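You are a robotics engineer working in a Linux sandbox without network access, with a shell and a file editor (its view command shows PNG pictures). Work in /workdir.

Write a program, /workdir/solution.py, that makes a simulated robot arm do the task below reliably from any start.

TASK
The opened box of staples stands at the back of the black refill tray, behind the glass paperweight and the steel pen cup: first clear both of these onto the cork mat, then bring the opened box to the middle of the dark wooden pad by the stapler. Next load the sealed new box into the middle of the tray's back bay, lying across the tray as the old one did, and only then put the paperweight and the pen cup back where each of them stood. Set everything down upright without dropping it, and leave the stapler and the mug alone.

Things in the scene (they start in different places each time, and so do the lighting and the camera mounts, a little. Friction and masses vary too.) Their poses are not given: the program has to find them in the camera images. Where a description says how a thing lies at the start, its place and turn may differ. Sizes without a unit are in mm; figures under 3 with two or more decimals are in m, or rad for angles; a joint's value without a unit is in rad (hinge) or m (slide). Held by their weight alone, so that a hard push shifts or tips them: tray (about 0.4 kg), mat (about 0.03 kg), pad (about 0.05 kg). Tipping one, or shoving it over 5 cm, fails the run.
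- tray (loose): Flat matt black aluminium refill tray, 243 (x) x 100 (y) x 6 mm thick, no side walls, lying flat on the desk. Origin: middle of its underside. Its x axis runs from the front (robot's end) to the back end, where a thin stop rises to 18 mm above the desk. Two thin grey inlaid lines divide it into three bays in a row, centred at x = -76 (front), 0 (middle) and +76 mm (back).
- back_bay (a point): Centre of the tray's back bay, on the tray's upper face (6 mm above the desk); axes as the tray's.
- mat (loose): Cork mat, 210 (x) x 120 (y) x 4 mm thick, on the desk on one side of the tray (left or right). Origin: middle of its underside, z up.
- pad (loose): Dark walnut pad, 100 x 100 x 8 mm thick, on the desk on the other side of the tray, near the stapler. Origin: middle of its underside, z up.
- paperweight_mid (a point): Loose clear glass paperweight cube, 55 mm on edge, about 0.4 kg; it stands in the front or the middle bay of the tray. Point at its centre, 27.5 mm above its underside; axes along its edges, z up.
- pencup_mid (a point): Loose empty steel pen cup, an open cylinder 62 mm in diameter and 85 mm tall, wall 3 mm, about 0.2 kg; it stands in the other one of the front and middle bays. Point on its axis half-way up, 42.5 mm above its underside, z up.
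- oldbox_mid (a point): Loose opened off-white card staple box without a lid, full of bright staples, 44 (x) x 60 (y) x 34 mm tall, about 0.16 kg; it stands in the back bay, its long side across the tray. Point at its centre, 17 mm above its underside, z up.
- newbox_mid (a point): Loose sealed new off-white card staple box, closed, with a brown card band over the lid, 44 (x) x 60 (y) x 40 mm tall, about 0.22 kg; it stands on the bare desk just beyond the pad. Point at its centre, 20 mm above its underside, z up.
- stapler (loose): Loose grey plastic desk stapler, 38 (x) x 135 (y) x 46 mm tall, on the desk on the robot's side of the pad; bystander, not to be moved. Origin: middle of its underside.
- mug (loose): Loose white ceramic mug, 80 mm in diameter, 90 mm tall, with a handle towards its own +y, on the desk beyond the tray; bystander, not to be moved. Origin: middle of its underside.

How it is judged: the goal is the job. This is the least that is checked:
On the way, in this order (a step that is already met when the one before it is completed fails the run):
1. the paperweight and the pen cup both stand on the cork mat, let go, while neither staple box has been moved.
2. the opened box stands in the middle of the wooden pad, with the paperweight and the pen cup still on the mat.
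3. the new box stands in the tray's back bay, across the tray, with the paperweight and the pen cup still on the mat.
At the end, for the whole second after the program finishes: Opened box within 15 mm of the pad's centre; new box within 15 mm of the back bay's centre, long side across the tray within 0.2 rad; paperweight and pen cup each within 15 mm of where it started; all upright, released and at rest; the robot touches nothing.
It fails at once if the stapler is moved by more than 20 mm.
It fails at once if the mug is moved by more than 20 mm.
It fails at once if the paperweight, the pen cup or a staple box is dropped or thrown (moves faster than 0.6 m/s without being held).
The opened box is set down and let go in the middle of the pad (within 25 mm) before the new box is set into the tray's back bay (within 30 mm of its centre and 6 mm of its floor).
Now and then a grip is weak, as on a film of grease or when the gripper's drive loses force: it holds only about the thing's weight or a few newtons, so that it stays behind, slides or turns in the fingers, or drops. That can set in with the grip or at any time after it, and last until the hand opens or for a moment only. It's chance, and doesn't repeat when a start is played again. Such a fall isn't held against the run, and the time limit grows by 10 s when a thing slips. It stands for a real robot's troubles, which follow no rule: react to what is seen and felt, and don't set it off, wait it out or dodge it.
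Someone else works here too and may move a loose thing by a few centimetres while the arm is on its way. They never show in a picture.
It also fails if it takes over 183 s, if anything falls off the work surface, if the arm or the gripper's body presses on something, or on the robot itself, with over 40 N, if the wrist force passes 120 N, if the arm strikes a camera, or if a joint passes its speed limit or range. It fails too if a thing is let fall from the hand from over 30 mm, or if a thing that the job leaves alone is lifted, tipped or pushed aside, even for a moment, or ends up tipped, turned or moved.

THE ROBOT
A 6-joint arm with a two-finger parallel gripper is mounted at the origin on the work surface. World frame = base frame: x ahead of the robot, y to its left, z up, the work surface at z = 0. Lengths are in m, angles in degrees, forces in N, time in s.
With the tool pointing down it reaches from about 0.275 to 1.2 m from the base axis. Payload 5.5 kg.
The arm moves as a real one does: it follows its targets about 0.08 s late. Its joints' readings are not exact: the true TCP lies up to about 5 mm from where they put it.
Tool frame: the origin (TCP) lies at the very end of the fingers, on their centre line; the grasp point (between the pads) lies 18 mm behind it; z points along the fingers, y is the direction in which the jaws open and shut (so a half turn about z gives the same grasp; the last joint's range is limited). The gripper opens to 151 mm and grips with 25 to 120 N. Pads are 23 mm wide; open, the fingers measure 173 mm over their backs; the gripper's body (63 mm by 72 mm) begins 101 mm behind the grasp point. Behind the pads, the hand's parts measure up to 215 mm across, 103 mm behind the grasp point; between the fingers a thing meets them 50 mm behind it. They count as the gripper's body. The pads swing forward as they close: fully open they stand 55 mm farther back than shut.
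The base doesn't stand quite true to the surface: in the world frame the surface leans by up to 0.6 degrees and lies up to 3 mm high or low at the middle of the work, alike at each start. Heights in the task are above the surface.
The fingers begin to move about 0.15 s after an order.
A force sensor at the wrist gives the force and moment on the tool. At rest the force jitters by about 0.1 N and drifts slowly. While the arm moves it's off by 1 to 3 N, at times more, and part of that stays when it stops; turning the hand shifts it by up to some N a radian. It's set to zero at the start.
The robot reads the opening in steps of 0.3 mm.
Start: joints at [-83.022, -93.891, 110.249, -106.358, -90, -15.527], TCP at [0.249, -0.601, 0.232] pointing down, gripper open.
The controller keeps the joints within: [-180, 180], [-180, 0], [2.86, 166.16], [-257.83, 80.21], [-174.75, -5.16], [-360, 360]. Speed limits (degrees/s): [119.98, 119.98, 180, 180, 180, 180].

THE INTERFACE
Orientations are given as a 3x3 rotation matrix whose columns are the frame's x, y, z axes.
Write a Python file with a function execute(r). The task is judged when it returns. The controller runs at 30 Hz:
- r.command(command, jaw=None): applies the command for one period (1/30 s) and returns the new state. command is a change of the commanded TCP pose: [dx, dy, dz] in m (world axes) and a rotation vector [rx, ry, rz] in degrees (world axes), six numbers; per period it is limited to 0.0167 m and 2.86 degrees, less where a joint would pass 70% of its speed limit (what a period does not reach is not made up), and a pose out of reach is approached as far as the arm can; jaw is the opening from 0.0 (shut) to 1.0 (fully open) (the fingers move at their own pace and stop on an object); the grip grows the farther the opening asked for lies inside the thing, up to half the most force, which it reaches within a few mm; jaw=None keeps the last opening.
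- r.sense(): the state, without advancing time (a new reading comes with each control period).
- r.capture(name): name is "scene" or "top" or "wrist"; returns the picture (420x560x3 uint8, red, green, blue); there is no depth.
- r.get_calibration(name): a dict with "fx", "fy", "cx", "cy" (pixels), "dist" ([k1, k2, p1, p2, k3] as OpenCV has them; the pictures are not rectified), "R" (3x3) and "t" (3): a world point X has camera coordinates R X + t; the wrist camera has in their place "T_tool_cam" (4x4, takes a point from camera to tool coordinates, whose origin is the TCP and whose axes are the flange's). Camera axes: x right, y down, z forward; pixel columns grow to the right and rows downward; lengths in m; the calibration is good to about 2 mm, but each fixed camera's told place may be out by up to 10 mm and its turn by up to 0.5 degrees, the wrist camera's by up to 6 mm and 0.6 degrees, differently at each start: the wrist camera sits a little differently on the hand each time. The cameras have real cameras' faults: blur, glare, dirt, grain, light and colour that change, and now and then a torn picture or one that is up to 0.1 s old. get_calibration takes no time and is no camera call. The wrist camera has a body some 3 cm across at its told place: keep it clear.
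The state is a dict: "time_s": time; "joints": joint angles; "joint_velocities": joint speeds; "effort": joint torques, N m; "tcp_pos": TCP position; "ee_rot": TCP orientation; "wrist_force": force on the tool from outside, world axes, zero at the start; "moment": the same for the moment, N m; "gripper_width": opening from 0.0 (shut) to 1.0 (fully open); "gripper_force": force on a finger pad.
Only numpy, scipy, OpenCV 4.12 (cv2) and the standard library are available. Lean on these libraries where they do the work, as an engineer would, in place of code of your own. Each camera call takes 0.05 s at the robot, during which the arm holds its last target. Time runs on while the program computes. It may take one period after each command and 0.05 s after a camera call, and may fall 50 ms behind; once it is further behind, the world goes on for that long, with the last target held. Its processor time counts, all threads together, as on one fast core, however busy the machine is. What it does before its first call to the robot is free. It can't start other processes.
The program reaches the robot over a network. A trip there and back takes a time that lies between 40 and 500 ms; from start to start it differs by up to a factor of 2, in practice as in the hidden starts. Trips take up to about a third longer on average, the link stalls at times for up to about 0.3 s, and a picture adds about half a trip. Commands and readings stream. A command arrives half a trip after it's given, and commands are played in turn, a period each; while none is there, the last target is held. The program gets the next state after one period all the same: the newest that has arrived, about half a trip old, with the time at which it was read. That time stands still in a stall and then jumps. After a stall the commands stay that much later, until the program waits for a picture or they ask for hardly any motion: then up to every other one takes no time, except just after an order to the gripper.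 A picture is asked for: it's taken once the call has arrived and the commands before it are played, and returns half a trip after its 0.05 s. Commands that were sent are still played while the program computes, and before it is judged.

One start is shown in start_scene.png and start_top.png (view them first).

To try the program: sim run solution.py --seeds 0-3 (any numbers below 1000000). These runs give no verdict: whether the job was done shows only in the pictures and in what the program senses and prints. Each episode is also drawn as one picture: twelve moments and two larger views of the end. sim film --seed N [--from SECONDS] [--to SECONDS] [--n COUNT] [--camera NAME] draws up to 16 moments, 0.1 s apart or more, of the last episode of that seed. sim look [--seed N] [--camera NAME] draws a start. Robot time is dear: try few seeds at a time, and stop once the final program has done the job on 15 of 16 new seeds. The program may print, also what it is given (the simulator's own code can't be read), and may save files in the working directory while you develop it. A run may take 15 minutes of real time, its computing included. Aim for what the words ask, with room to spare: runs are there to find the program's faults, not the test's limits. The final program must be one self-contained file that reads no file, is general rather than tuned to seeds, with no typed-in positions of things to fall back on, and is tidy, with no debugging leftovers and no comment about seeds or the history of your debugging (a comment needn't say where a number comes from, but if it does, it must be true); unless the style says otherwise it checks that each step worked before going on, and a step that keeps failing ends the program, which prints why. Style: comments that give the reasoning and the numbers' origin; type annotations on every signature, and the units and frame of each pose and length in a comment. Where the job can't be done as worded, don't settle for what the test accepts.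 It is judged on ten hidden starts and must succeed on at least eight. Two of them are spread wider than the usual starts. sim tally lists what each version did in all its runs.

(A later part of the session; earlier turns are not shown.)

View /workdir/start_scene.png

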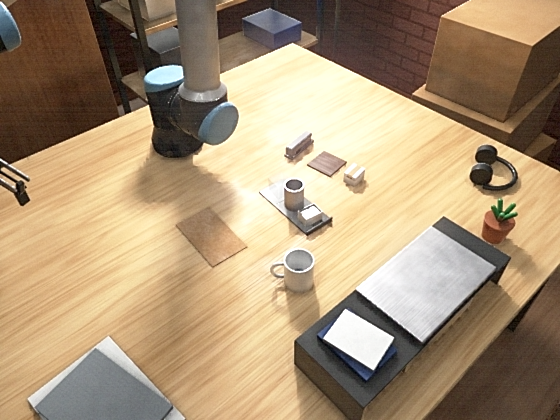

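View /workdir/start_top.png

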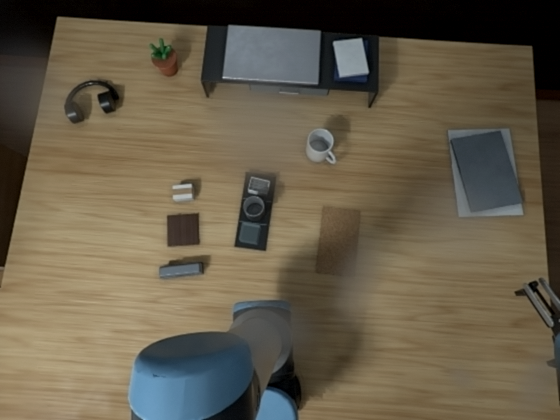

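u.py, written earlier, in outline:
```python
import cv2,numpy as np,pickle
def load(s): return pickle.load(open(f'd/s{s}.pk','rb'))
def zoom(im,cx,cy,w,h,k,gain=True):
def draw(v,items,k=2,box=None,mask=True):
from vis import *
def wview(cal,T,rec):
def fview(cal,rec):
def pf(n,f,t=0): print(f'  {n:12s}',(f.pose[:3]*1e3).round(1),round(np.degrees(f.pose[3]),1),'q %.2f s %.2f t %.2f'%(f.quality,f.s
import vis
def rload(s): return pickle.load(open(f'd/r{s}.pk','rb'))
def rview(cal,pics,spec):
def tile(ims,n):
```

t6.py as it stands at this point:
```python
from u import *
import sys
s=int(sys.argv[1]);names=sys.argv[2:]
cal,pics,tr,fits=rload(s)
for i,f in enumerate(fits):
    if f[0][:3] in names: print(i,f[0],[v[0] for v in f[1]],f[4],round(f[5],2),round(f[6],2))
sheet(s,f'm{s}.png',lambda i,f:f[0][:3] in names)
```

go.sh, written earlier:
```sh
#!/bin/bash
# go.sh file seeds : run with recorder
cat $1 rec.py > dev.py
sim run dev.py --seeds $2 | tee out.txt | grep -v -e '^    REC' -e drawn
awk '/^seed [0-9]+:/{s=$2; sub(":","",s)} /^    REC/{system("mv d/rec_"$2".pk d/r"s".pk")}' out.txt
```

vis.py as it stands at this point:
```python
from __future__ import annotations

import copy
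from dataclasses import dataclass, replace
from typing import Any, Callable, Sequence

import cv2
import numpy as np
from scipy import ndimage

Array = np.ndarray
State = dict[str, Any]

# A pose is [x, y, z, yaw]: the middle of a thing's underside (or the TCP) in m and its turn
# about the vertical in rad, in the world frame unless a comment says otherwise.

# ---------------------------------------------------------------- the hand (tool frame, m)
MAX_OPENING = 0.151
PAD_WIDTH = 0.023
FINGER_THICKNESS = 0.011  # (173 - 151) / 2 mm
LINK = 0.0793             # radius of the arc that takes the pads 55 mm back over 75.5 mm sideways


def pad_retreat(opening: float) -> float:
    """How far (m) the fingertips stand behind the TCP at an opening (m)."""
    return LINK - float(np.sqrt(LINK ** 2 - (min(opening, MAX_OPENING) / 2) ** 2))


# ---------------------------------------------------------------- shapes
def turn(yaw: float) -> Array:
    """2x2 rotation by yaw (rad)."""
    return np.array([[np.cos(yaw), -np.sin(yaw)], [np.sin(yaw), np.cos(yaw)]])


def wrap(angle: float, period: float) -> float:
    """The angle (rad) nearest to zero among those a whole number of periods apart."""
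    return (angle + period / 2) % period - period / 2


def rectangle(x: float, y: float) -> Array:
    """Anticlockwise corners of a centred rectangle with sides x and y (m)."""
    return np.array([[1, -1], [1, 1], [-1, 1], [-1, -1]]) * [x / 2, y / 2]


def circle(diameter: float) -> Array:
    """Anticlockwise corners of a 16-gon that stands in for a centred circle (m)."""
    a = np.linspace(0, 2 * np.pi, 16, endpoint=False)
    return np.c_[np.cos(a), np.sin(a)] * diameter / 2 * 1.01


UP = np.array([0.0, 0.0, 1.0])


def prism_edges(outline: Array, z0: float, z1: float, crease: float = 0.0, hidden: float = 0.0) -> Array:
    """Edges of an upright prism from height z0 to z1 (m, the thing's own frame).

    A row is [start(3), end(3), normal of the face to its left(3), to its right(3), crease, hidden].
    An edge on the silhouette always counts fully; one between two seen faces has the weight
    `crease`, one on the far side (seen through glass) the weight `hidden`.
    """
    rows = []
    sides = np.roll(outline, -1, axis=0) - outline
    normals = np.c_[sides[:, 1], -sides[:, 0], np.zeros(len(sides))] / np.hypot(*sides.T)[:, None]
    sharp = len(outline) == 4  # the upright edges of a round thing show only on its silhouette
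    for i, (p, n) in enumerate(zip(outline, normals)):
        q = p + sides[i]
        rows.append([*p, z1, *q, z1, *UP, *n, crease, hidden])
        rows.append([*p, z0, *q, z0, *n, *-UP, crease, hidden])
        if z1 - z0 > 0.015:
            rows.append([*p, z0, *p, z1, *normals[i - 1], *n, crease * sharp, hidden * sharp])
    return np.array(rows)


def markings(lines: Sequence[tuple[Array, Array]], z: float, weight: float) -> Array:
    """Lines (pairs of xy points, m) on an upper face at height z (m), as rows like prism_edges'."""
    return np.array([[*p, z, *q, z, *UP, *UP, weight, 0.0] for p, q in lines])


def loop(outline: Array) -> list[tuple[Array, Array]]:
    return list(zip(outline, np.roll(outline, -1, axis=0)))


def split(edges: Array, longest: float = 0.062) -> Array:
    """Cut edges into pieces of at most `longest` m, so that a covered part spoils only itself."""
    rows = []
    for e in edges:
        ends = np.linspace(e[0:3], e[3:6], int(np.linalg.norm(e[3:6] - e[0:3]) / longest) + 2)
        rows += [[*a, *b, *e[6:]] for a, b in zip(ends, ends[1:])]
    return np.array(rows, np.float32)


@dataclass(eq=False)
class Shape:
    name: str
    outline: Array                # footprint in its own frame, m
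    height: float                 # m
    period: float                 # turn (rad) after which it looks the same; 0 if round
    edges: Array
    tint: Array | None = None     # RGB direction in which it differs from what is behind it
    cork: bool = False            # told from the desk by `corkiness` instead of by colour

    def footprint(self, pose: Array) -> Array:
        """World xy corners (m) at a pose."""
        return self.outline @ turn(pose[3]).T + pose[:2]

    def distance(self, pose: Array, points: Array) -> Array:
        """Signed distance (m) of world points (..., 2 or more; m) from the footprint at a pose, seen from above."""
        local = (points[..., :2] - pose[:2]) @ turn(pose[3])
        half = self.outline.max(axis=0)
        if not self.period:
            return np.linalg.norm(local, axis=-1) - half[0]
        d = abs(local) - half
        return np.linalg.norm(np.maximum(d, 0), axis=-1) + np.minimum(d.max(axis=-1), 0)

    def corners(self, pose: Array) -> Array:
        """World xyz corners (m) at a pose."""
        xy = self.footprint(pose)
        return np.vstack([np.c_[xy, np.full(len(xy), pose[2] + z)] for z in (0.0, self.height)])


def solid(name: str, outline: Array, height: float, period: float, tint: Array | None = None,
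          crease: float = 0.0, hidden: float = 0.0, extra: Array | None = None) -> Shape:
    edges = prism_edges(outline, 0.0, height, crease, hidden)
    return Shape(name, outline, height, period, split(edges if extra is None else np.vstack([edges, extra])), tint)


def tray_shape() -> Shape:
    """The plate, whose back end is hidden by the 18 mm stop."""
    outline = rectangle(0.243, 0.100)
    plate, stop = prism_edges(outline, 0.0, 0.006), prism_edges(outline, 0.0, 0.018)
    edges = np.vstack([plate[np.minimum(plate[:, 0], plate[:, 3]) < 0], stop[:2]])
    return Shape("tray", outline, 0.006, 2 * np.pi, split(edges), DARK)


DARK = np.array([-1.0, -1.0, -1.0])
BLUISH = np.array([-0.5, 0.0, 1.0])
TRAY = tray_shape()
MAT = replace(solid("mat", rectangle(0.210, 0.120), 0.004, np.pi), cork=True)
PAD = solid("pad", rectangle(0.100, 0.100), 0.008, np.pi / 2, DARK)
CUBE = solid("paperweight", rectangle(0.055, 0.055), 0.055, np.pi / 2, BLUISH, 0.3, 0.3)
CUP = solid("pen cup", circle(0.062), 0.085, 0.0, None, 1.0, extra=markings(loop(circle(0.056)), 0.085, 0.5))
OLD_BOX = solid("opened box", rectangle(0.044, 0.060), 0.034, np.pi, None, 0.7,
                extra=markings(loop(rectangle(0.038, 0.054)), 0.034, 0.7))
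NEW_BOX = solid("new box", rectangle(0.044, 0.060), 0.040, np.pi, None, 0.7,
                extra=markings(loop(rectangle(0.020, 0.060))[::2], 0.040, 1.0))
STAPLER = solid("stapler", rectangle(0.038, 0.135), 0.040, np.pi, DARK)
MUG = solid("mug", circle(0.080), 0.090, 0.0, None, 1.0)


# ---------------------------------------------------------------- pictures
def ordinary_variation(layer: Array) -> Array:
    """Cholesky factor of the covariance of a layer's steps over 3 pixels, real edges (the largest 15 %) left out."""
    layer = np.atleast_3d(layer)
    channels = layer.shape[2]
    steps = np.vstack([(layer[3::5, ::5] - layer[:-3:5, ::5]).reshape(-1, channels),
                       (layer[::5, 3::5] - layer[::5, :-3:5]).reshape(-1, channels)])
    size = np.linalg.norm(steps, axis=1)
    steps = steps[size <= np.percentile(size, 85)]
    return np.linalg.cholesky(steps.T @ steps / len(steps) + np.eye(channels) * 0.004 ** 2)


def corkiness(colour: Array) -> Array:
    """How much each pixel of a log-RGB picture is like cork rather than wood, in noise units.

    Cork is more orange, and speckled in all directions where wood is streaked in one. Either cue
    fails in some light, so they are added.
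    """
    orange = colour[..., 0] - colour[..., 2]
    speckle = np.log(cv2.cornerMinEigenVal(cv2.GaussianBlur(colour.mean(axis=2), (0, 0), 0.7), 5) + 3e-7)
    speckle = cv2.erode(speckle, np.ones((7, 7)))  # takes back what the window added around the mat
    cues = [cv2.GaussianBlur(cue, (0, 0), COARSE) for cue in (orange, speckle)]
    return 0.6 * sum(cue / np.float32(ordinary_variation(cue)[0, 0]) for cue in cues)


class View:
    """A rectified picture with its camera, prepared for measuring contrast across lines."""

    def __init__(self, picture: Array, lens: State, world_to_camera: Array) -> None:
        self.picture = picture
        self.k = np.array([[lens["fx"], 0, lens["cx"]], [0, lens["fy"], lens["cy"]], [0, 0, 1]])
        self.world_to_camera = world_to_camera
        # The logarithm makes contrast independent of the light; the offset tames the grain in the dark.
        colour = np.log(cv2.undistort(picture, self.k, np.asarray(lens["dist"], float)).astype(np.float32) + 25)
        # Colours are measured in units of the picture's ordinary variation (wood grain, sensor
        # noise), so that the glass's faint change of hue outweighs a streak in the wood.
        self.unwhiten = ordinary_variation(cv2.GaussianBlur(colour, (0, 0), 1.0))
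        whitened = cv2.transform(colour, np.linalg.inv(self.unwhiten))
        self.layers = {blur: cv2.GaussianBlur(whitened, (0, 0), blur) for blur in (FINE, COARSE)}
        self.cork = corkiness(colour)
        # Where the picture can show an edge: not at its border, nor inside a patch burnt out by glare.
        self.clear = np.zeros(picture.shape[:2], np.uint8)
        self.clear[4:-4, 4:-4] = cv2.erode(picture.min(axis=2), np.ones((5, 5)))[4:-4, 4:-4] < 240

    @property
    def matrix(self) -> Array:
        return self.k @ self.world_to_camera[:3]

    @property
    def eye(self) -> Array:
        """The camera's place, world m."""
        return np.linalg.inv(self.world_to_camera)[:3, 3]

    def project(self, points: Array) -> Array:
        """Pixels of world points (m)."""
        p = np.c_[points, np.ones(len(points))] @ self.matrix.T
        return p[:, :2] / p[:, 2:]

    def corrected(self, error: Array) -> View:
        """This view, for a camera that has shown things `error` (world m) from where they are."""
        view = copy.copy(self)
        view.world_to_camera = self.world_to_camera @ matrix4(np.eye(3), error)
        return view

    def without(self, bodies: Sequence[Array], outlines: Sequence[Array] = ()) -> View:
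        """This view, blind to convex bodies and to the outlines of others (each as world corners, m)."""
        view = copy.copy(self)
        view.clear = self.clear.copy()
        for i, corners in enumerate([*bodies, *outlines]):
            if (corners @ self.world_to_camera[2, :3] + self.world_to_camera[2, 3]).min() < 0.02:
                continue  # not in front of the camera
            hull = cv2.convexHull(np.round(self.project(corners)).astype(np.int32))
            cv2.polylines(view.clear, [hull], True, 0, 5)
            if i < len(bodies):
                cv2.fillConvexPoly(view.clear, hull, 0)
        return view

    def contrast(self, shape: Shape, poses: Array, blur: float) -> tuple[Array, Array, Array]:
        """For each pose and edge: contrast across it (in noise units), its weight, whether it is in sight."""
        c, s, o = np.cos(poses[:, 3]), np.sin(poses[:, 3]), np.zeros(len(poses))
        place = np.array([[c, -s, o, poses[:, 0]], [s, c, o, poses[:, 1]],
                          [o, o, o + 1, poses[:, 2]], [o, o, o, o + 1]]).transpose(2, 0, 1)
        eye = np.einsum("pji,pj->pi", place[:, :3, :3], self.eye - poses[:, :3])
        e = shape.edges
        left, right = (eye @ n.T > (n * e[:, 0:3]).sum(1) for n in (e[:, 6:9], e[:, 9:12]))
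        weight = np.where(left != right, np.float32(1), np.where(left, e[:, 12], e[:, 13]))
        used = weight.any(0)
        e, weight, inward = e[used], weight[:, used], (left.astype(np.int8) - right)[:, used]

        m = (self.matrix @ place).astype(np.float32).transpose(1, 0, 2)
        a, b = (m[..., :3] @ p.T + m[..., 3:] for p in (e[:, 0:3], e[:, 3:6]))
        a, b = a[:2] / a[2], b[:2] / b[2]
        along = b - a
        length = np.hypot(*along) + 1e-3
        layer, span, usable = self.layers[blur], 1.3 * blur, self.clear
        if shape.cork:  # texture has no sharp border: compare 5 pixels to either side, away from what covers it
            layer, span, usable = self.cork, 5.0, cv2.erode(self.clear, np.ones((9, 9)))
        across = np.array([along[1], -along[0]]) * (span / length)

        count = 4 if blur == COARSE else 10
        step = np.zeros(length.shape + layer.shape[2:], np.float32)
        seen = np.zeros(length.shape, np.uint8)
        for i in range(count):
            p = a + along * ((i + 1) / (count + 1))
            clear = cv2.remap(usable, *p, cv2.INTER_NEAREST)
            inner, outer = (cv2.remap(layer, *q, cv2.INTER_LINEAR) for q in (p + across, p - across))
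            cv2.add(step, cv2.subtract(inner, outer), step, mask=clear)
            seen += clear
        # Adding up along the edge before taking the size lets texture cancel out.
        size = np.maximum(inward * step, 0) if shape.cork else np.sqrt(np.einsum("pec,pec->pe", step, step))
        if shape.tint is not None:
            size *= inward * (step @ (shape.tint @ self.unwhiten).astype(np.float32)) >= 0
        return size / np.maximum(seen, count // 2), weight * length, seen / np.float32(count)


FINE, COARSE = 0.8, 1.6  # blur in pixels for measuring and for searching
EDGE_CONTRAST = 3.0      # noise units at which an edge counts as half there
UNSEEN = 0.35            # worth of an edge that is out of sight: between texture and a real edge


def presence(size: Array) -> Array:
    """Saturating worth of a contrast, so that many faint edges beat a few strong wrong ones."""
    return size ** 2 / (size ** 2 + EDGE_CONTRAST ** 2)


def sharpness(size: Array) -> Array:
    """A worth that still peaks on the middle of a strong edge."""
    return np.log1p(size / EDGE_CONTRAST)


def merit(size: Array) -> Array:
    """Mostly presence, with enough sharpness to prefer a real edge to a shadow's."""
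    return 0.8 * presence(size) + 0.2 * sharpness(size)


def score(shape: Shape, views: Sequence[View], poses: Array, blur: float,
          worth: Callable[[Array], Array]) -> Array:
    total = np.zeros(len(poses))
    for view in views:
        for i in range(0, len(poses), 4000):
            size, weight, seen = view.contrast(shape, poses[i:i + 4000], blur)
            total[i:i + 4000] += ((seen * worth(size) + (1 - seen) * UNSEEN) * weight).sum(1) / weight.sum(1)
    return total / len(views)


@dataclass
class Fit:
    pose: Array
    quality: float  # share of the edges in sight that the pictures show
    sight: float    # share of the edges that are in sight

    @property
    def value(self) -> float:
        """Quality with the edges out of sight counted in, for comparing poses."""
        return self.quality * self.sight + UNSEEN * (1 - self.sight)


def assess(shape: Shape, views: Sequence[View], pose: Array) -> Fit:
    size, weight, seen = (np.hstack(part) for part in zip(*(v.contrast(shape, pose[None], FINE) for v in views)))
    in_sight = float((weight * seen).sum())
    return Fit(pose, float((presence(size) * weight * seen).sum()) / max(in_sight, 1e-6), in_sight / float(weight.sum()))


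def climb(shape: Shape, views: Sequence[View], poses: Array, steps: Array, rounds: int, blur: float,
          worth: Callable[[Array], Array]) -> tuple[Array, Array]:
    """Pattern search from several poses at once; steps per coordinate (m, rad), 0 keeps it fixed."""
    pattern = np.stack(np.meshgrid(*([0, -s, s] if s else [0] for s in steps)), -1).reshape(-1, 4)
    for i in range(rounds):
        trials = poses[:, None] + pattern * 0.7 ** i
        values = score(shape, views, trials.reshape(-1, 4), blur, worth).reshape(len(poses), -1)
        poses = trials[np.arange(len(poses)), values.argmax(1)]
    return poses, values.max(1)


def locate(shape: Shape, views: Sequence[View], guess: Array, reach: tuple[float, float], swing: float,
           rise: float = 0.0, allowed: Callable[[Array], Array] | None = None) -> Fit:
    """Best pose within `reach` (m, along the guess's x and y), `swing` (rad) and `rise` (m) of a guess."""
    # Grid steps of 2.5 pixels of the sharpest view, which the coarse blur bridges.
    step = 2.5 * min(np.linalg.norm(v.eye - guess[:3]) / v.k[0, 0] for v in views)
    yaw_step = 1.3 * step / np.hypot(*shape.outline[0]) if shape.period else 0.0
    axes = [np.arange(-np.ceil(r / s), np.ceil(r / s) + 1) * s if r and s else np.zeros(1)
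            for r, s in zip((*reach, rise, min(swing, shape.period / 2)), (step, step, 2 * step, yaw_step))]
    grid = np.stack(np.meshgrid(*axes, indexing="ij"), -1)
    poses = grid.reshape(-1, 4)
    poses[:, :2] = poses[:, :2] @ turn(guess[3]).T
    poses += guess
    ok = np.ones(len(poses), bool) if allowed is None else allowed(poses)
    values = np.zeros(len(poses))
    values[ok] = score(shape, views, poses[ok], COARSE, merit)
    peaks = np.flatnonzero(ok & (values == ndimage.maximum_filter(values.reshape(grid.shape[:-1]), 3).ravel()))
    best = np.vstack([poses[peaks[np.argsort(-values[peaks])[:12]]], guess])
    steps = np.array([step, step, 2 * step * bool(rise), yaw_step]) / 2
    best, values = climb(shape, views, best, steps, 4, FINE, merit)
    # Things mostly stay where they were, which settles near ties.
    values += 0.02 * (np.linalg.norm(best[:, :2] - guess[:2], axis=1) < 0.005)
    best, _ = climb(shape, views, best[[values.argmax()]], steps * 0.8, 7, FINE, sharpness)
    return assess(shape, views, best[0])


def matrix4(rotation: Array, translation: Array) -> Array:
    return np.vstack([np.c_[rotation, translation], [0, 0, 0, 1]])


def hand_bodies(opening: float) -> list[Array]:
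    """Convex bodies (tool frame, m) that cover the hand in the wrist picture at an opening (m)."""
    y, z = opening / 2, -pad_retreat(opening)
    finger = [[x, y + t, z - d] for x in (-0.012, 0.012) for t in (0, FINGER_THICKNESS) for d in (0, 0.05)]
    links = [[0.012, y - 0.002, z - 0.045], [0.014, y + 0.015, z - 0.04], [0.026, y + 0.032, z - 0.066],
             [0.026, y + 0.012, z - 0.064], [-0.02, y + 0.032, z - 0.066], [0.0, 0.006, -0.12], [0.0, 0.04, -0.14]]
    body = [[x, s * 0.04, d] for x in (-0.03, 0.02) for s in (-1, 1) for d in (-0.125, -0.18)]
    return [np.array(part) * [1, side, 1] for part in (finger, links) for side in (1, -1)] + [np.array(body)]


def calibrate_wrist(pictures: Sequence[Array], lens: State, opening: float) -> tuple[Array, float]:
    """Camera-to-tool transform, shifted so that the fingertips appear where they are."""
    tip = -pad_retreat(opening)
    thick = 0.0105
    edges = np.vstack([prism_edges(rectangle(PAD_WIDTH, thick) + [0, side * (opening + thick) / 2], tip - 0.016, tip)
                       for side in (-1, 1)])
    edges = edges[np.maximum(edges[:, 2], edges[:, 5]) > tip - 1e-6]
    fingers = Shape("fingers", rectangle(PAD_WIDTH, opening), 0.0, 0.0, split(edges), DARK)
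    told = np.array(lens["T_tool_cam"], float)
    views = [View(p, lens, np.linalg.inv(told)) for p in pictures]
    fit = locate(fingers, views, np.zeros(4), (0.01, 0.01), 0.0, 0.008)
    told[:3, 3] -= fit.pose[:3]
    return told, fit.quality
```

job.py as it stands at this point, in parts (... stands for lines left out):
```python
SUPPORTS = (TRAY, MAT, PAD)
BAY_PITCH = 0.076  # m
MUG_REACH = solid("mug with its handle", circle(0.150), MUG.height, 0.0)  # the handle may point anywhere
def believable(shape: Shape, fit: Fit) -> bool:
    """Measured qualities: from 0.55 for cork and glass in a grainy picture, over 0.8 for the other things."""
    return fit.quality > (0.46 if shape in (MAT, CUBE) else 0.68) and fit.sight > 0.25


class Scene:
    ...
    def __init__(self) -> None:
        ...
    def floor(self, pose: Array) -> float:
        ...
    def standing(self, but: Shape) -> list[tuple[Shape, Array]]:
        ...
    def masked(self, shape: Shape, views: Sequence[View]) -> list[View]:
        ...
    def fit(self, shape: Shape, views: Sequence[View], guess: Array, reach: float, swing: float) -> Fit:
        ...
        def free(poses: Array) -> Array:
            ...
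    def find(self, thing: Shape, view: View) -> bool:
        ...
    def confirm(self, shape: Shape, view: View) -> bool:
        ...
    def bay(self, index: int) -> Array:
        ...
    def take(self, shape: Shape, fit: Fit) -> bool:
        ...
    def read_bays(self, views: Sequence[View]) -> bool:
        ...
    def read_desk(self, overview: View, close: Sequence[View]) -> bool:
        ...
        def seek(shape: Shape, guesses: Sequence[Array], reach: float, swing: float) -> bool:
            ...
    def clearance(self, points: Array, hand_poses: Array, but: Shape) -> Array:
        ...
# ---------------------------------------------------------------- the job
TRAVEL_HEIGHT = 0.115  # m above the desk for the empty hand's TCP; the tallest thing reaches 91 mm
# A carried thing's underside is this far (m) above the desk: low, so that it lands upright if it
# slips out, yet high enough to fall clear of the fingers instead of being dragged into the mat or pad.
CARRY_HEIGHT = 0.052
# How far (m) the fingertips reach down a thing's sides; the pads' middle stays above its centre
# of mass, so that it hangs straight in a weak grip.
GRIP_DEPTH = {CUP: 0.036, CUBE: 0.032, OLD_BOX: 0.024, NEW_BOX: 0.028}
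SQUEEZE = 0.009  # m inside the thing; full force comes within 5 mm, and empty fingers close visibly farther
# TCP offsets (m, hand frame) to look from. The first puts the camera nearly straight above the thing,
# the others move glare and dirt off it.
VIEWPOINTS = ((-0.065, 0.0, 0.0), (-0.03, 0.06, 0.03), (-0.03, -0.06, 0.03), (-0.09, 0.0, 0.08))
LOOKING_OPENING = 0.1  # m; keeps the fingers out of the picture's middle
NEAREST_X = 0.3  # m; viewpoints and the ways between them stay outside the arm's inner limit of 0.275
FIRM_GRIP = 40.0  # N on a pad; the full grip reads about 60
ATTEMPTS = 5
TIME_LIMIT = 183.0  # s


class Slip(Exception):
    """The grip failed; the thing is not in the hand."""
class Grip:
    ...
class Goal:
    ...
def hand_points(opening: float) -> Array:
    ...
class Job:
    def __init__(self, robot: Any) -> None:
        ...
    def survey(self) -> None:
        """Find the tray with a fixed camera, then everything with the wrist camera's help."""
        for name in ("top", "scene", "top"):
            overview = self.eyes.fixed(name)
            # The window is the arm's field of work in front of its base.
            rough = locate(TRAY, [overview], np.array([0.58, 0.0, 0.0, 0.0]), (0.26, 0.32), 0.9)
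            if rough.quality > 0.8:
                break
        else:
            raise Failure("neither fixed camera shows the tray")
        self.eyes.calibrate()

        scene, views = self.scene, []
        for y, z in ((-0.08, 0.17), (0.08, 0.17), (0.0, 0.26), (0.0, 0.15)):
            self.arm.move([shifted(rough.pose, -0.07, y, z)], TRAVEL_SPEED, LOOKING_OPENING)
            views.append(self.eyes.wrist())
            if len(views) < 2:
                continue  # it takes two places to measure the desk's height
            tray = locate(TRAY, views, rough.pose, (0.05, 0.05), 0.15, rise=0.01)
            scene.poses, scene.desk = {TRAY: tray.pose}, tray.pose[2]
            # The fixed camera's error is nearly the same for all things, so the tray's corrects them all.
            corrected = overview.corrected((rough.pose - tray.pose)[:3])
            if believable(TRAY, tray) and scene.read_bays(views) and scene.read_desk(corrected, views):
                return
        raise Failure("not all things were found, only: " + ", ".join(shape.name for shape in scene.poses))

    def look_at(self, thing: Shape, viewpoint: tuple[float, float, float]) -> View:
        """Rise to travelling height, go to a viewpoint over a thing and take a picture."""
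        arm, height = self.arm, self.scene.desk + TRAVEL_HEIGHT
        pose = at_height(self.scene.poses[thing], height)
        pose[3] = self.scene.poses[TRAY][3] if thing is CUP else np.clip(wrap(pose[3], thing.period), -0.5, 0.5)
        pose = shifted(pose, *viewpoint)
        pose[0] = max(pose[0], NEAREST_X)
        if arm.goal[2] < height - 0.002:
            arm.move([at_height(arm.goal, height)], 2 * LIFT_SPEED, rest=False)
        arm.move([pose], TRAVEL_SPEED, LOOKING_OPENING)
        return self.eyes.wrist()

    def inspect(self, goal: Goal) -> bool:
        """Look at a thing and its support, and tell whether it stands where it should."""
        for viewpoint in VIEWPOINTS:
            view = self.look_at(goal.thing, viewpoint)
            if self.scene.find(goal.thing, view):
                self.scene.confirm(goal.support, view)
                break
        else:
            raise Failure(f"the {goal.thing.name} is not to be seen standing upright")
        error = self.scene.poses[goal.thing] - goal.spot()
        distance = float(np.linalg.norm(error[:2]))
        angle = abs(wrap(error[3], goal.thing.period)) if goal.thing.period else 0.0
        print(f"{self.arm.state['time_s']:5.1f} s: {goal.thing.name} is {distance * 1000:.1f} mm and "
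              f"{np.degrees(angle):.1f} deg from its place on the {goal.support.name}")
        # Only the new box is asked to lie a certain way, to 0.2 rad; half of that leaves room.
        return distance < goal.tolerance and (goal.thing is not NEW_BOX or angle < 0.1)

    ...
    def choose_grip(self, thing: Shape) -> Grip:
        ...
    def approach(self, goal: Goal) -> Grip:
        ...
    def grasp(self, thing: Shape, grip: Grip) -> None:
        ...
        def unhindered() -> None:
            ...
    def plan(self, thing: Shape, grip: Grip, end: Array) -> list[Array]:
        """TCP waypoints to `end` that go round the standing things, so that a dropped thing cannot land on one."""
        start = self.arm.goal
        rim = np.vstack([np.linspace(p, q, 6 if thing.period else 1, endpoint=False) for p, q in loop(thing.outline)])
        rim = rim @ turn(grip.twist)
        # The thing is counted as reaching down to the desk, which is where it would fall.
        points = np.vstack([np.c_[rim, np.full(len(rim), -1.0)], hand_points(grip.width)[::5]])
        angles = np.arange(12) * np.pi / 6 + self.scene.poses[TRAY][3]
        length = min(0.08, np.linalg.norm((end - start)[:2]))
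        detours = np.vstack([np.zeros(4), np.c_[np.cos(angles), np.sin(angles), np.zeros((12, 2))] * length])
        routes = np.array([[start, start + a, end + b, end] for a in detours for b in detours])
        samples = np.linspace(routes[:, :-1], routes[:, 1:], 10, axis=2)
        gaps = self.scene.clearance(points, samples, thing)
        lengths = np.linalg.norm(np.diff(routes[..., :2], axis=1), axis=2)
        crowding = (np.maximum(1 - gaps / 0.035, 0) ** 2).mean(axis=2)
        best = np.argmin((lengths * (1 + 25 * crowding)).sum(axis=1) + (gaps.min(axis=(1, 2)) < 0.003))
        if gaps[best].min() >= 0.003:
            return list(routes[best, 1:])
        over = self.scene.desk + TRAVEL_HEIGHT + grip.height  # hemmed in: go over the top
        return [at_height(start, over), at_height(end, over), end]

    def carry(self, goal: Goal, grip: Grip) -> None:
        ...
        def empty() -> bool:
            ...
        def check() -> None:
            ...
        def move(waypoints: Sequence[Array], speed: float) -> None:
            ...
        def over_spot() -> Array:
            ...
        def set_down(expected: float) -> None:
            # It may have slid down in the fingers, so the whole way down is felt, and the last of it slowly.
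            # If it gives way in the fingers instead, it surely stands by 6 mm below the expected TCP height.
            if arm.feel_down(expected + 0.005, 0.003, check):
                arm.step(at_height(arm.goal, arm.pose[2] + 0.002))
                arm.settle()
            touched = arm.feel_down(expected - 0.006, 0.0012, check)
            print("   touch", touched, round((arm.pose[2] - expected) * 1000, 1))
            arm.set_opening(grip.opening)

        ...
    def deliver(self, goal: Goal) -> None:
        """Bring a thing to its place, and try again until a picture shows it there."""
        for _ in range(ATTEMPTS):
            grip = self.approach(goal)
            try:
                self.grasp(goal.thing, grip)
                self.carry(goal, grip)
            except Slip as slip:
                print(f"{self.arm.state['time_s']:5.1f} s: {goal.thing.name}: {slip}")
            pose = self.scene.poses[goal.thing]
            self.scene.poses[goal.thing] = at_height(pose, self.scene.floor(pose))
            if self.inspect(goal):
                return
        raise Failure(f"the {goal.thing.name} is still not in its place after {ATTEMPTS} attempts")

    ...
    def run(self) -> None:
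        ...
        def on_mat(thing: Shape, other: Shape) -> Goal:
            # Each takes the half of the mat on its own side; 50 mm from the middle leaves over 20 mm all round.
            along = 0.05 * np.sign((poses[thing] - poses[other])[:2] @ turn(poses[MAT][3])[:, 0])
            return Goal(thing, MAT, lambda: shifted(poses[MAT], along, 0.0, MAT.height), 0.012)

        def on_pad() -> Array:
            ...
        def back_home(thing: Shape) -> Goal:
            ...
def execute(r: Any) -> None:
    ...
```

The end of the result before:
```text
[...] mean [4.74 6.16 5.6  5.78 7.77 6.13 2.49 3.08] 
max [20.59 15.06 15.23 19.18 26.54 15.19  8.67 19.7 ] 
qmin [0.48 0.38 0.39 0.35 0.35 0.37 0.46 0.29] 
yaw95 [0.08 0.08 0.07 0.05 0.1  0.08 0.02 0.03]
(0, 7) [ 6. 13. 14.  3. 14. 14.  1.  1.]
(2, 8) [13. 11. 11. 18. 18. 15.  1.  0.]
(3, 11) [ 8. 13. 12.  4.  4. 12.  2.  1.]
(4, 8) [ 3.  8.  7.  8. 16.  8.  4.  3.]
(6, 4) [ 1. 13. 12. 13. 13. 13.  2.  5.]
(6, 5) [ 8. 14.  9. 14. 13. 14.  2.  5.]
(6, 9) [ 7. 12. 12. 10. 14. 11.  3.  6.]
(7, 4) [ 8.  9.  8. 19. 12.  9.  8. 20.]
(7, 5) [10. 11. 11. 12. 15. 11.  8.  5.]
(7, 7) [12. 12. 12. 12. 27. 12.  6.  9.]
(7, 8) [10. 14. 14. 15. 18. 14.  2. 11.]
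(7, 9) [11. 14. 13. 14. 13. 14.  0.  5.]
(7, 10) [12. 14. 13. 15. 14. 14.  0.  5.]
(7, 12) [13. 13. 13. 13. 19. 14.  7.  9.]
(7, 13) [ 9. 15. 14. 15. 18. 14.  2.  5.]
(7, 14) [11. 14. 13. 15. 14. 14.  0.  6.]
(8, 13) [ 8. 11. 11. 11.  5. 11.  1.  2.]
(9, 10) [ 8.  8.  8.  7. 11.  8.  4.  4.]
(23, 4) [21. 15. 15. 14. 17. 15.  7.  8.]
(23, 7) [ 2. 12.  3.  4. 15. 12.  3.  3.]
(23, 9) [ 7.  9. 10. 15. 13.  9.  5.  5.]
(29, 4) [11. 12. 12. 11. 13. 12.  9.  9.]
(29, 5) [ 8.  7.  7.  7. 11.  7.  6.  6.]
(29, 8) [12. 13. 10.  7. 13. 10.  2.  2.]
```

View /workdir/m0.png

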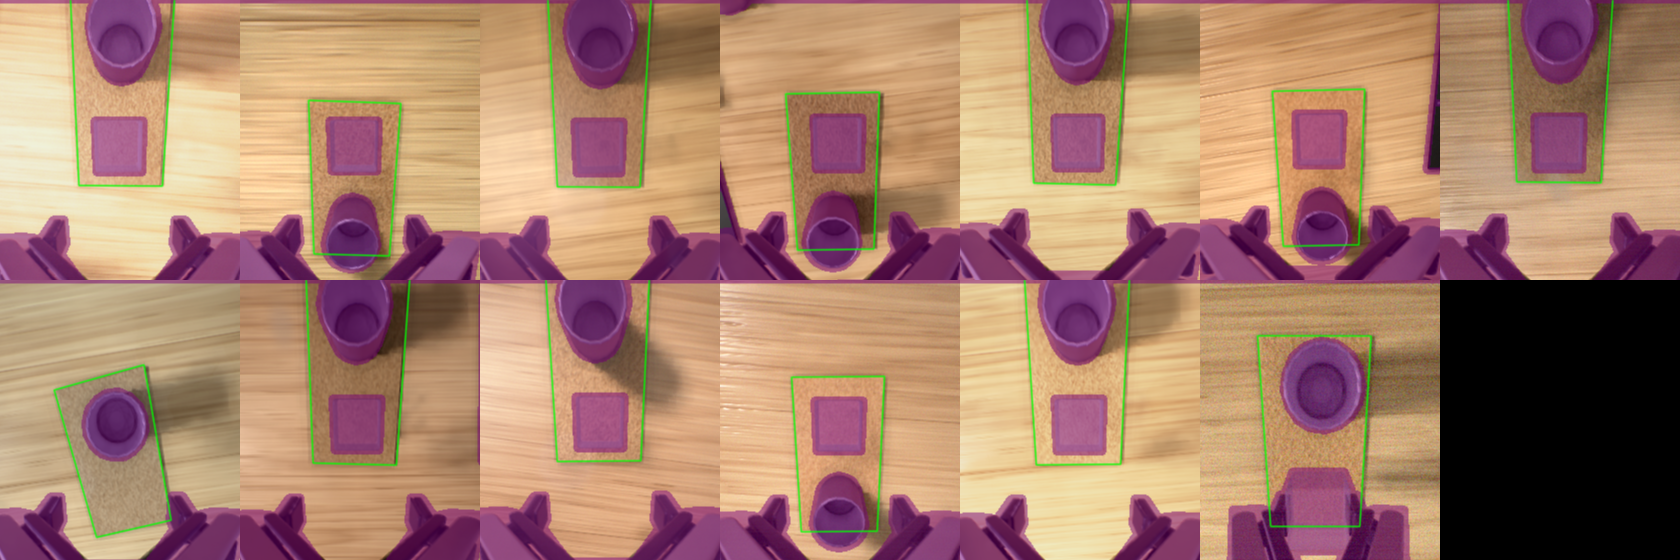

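```bash
cd /workdir; sed -i 's/^VAR=.*/VAR=[dict(mix=1),dict(mix=1,er=9),dict(k=.3,er=5,mix=1),dict(k=.6,er=0,mix=1),dict(mix=1,span=4)]/' t11.py; OMP_NUM_THREADS=1 python3 t11.py 0 1 2 3 4 5 6 7 8 9 14 23 29
```

```text
98 >8 [2 1 2 2 1] 
mean [2.55 2.38 2.42 2.49 2.45] 
max [9.21 8.55 8.65 8.67 8.55] 
qmin [0.46 0.44 0.47 0.46 0.45] 
yaw95 [0.02 0.02 0.02 0.02 0.02]
```

```bash
cd /workdir; python3 - <<'E'
def rep(s,a,b):
    assert s.count(a)==1,a
    return s.replace(a,b)
s=open('vis.py').read()
a=s.index('        along = b - a');b=s.index('FINE, COARSE =')
s=s[:a]+'''        along = b - a
        length = np.hypot(*along) + 1e-3
        leftward = np.array([along[1], -along[0]]) / length
        count = 4 if blur == COARSE else 10

        def mean_step(layer: Array, span: float, usable: Array) -> tuple[Array, Array]:
            """The layer `span` pixels to an edge's left less that to its right; averaging cancels texture."""
            total, seen = np.zeros(length.shape + layer.shape[2:], np.float32), np.zeros(length.shape, np.uint8)
            for i in range(count):
                p = a + along * ((i + 1) / (count + 1))
                clear = cv2.remap(usable, *p, cv2.INTER_NEAREST)
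                sides = (cv2.remap(layer, *(p + leftward * d), cv2.INTER_LINEAR) for d in (span, -span))
                cv2.add(total, cv2.subtract(*sides), total, mask=clear)
                seen += clear
            return (total.T / np.maximum(seen, count // 2).T).T, seen / np.float32(count)

        step, seen = mean_step(self.layers[blur], 1.3 * blur, self.clear)
        size = np.sqrt(np.einsum("pec,pec->pe", step, step))
        if shape.tint is not None:
            size *= inward * (step @ (shape.tint @ self.unwhiten).astype(np.float32)) >= 0
        if shape.cork:
            # Corkiness tells the mat from the wood but has a soft border; the plain edge pins that down.
            step, _ = mean_step(self.cork, 5.0, cv2.erode(self.clear, np.ones((9, 9))))
            size = (size + np.maximum(inward * step, 0)) / 2
        return size, weight * length, seen


'''+s[b:]
s=rep(s,"# told from the desk by `corkiness` instead of by colour","# `corkiness` helps to tell it from the desk")
open('vis.py','w').write(s)
s=open('job.py').read()
s=rep(s,'''    """Measured qualities: from 0.55 for cork and glass in a grainy picture, over 0.8 for the other things."""
    return fit.quality > (0.46 if shape in (MAT, CUBE) else 0.68) and fit.sight > 0.25
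''','''    """Right fits measured as low as 0.46 (cork) and 0.56 (glass) in poor pictures, and over 0.8 for the rest."""
    return fit.quality > {MAT: 0.4, CUBE: 0.46}.get(shape, 0.68) and fit.sight > 0.25
''')
s=rep(s,"MAT.height), 0.012)","MAT.height), 0.016)")
s=rep(s,"OLD_BOX: 0.024","OLD_BOX: 0.023")
s=rep(s,'''            if believable(TRAY, tray) and scene''','''            # The desk's 3 mm and the arm's 5 mm of error bound the height.
            plausible = believable(TRAY, tray) and abs(scene.desk) < 0.008
            if plausible and scene''')
s=rep(s,'''        best = np.argmin((lengths * (1 + 25 * crowding)).sum(axis=1) + (gaps.min(axis=(1, 2)) < 0.003))
        if gaps[best].min() >= 0.003:
''','''        passable = ((gaps > 0.003) & (np.linalg.norm(samples[..., :2], axis=-1) > INNER_REACH)).all(axis=(1, 2))
        best = np.argmin(np.where(passable, (lengths * (1 + 25 * crowding)).sum(axis=1), np.inf))
        if passable[best]:
''')
s=rep(s,'''NEAREST_X = 0.3  # m; viewpoints and the ways between them stay outside the arm's inner limit of 0.275
''','''INNER_REACH = 0.29  # m from the base axis; the arm's own limit is 0.275
''')
s=rep(s,"        pose[0] = max(pose[0], NEAREST_X)\n","        pose[0] = max(pose[0], INNER_REACH)  # so the straight way between viewpoints is within reach too\n")
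s=rep(s,'''            touched = arm.feel_down(expected - 0.006, 0.0012, check)
            print("   touch", touched, round((arm.pose[2] - expected) * 1000, 1))
''','''            arm.feel_down(expected - 0.006, 0.0012, check)
''')
s=rep(s,'''standing upright")
        error''','''standing upright")
        return self.in_place(goal)

    def in_place(self, goal: Goal) -> bool:
        error''')
s=rep(s,'''        for _ in range(ATTEMPTS):
            grip = self.approach(goal)
''','''        for attempt in range(ATTEMPTS):
            grip = self.approach(goal)
            if attempt and self.in_place(goal):
                return  # the last picture was at fault
''')
open('job.py','w').write(s)
E
cat vis.py act.py job.py > e1.py
cat > drop.py <<'E'

# ---- development only: lose the thing part of the way along chosen carries
_om=Arm.move;_n=[0];_plan=PLAN
def _move(self,waypoints,speed,opening=None,watch=lambda:None,rest=True):
    if speed==CARRY_SPEED and np.linalg.norm((waypoints[-1]-self.goal)[:2])>.15:
        _n[0]+=1;d=_plan.get(_n[0])
        if d:
            p0=self.goal.copy();p1=waypoints[-1];k=[0];w=self.opening;cmd=self.robot.command
            def command(c,jaw=None):
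                if k[0] or (np.linalg.norm((self.goal-p0)[:2])>d if d>0 else np.linalg.norm((self.goal-p1)[:2])<-d):
                    k[0]+=1
                    if k[0]==1: jaw=(w+.004)/.151;print('FORCED DROP',self.state['time_s'],self.goal)
                    if k[0]==7: jaw=(w-.008)/.151;self.robot.command=cmd
                return cmd(c,jaw)
            self.robot.command=command
    return _om(self,waypoints,speed,opening,watch,rest)
Arm.move=_move
E
(cat e1.py; sed 's/PLAN/{1:.022,3:-.095,5:-.085}/' drop.py) > e2.py; ./go.sh e2.py 7
(cat e1.py; sed 's/PLAN/{1:-.095,4:.03,6:-.085,8:-.09}/' drop.py) > e2.py; ./go.sh e2.py 5
python3 - <<'E'
from u import *
import glob
n=0
for s in (0,1,2,3,4,5,6,7,8,9,14,23,29):
    cal,pics,tr,fits=rload(s)
    for i,p in enumerate(pics):
        g=cv2.GaussianBlur(p[1].astype(np.float32).mean(2),(0,0),1,sigmaY=.01)
        gx=np.diff(g,axis=1);d=np.abs(np.diff(gx,axis=0)).mean(1);n+=1
        r=d/(np.convolve(d,np.r_[np.ones(4),0,np.ones(4)]/8,'same')+1e-3);r[:6]=0;r[-6:]=0
        if r.max()>1.7: print(s,i,p[0],r.argmax(),r.max().round(2))
print(n)
E
```

```text
seed 7: ran (29.13 s, 4.05 s of it while the program computed)
  peaks (forces smoothed over 0.04 s; joint_speed as a share of its limit): {'wrist_N': 13.54, 'joint_speed': 0.36}
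  printed:
    FORCED DROP 14.5417 [ 0.4837  0.0843  0.093  -0.1288]
     15.1 s: pen cup: it slipped out of the fingers
     17.9 s: pen cup is 135.0 mm and 0.0 deg from its place on the mat
    stopped: no two pictures agree on where the pen cup is
1 run
seed 5: ran (143.75 s, 10.12 s of it while the program computed)
  peaks (forces smoothed over 0.04 s; joint_speed as a share of its limit): {'wrist_N': 22.96, 'joint_speed': 0.35}
  printed:
    FORCED DROP 14.9583 [ 0.393   0.2199  0.0939 -0.1205]
     15.5 s: pen cup: it slipped out of the fingers
     17.1 s: pen cup is 87.3 mm and 0.0 deg from its place on the mat
     19.9 s: pen cup is 84.0 mm and 0.0 deg from its place on the mat
     31.1 s: pen cup is 3.2 mm and 0.0 deg from its place on the mat
     49.7 s: paperweight is 1.7 mm and 0.1 deg from its place on the mat
     66.2 s: opened box is 3.0 mm and 0.1 deg from its place on the pad
    FORCED DROP 73.2917 [ 0.5617 -0.1413  0.0575  0.1425]
     73.8 s: new box: it slipped out of the fingers
     75.8 s: new box is 224.7 mm and 12.3 deg from its place on the tray
     79.0 s: new box is 224.3 mm and 12.4 deg from its place on the tray
     91.5 s: new box is 0.8 mm and 0.0 deg from its place on the tray
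    FORCED DROP 100.9 [ 0.5037  0.1742  0.0694 -0.1467]
    101.5 s: paperweight: it slipped out of the fingers
    104.6 s: paperweight is 98.3 mm and 4.4 deg from its place on the tray
    107.6 s: paperweight is 97.2 mm and 2.8 deg from its place on the tray
    121.7 s: paperweight is 0.4 mm and 2.4 deg from its place on the tray
    137.3 s: pen cup is 0.6 mm and 0.0 deg from its place on the tray
    138.6 s: paperweight is 0.3 mm and 2.3 deg from its place on the tray
    139.8 s: new box is 0.0 mm and 0.1 deg from its place on the tray
    141.9 s: opened box is 3.1 mm and 0.0 deg from its place on the pad
    done
1 run
0 27 wrist 323 1.73
2 9 wrist 135 1.87
2 28 wrist 201 1.83
2 31 wrist 375 1.7
3 5 wrist 175 1.81
3 8 wrist 215 1.88
3 19 wrist 156 1.86
3 21 wrist 178 1.75
3 25 wrist 122 1.76
3 29 wrist 194 2.2
3 30 wrist 215 1.82
3 32 wrist 15 1.96
3 33 wrist 216 1.7
3 34 wrist 208 1.75
3 35 wrist 122 1.82
4 12 wrist 288 1.79
4 21 wrist 124 1.86
4 34 wrist 212 1.71
5 12 wrist 313 2.1
5 13 wrist 396 1.97
5 16 wrist 352 2.19
5 25 wrist 407 1.92
5 26 wrist 357 1.88
5 29 wrist 303 1.95
5 31 wrist 336 1.75
5 32 wrist 389 1.86
7 9 wrist 51 1.78
7 12 wrist 349 1.76
8 15 wrist 301 1.86
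8 18 wrist 69 1.75
23 7 wrist 306 1.97
23 11 wrist 306 1.8
23 13 wrist 125 1.73
23 15 wrist 306 1.73
23 16 wrist 164 1.78
23 20 wrist 165 1.88
23 25 wrist 79 1.77
23 26 wrist 137 1.81
23 27 wrist 306 1.85
445
```

```bash
cd /workdir; sim film --seed 7 --from 14.4 --to 16 --n 16 --camera wrist; python3 t6.py 7 pen; ls -t pics | head -1; cp pics/$(ls -t pics | head -1) m1.png
```

View /workdir/m1.png

View /workdir/m7.png

```text
picture: /workdir/pics/part_0_7.png
3 pen cup [3, 4] [ 0.4176  0.1151  0.0045 -0.1288] 0.63 0.89
4 pen cup [3, 4] [ 0.4867  0.1076  0.0045 -0.1288] 0.93 1.0
13 pen cup [5] [ 0.4868  0.1086  0.0045 -0.1288] 0.93 0.9
16 pen cup [6] [ 0.4867  0.1074  0.0045 -0.1288] 0.89 0.79
17 pen cup [6] [ 0.4867  0.1074  0.0045 -0.1288] 0.89 0.79
18 pen cup [7] [ 0.4863  0.0777 -0.0015 -0.1274] 0.64 0.98
19 pen cup [7] [ 0.4864  0.077   0.0045 -0.1274] 0.63 0.96
20 pen cup [8] [ 0.4932 -0.0306 -0.0015 -0.1274] 0.7 1.0
23 pen cup [9] [ 0.4914 -0.0348 -0.0015 -0.1274] 0.66 1.0
24 pen cup [10] [ 0.4979 -0.0126 -0.0015 -0.1274] 0.68 1.0
25 pen cup [11] [ 0.493  -0.0434 -0.0015 -0.1274] 0.7 1.0
28 pen cup [12] [ 0.4957 -0.0378 -0.0015 -0.1274] 0.57 1.0
29 pen cup [12] [ 0.4965 -0.0379 -0.0015 -0.1274] 0.55 1.0
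30 pen cup [13] [ 0.486  -0.0367 -0.0015 -0.1274] 0.69 1.0
33 pen cup [14] [ 0.4893 -0.0365 -0.0015 -0.1274] 0.54 1.0
34 pen cup [14] [ 0.503  -0.0197 -0.0015 -0.1274] 0.58 1.0
part_0_7.png
```

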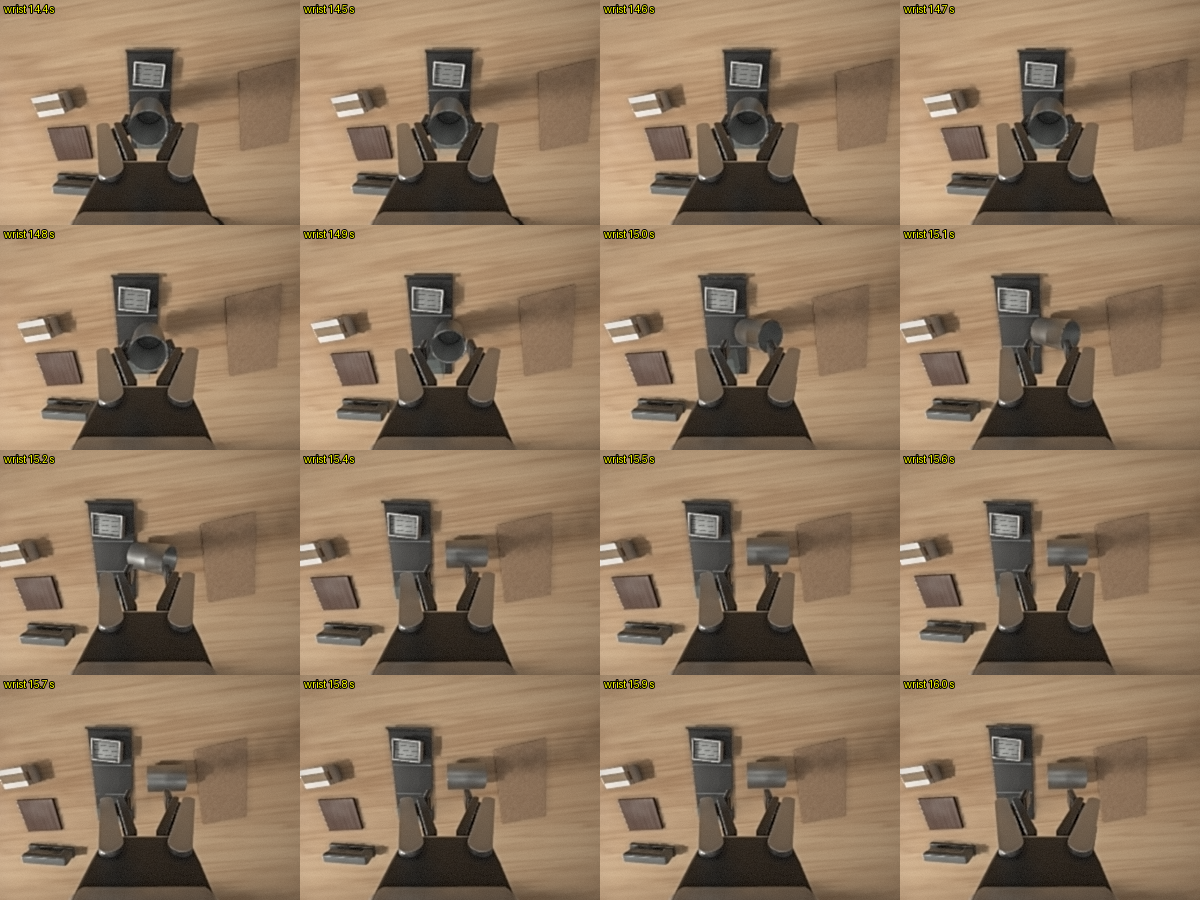

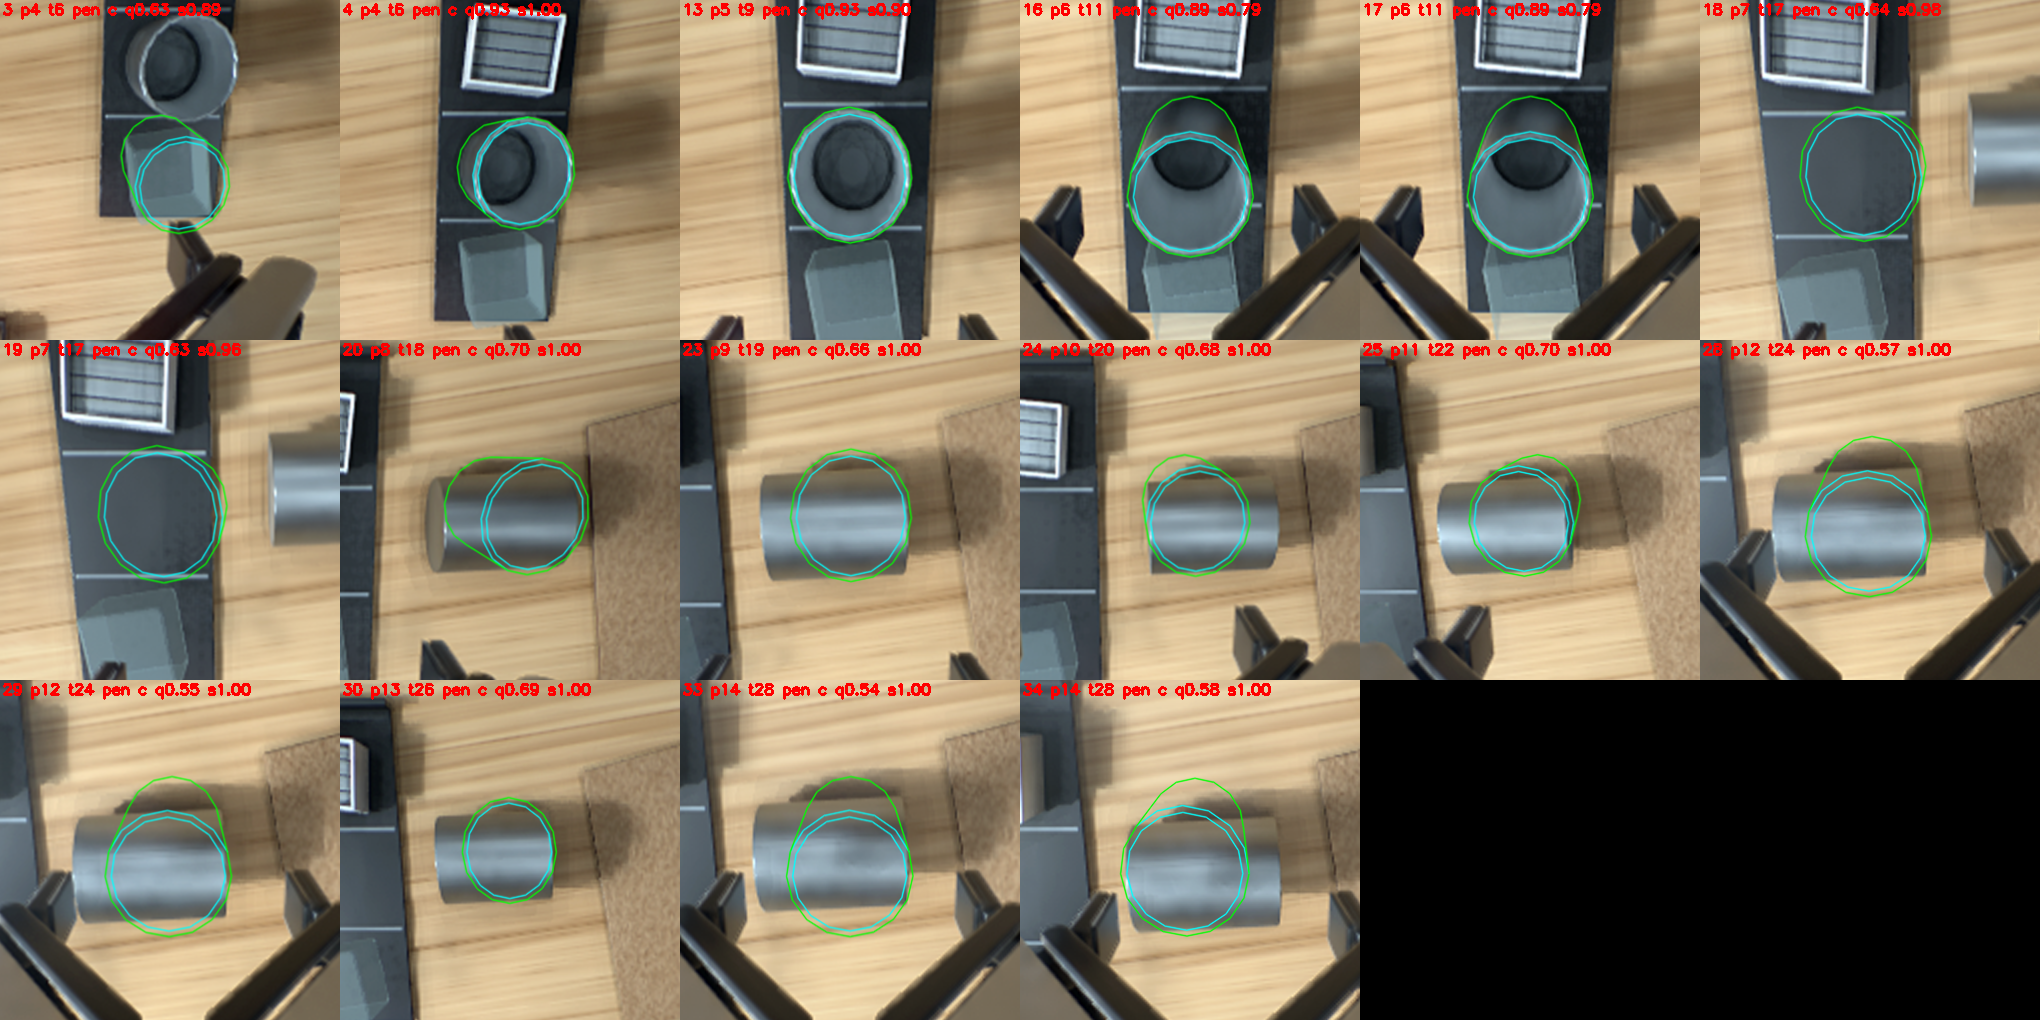

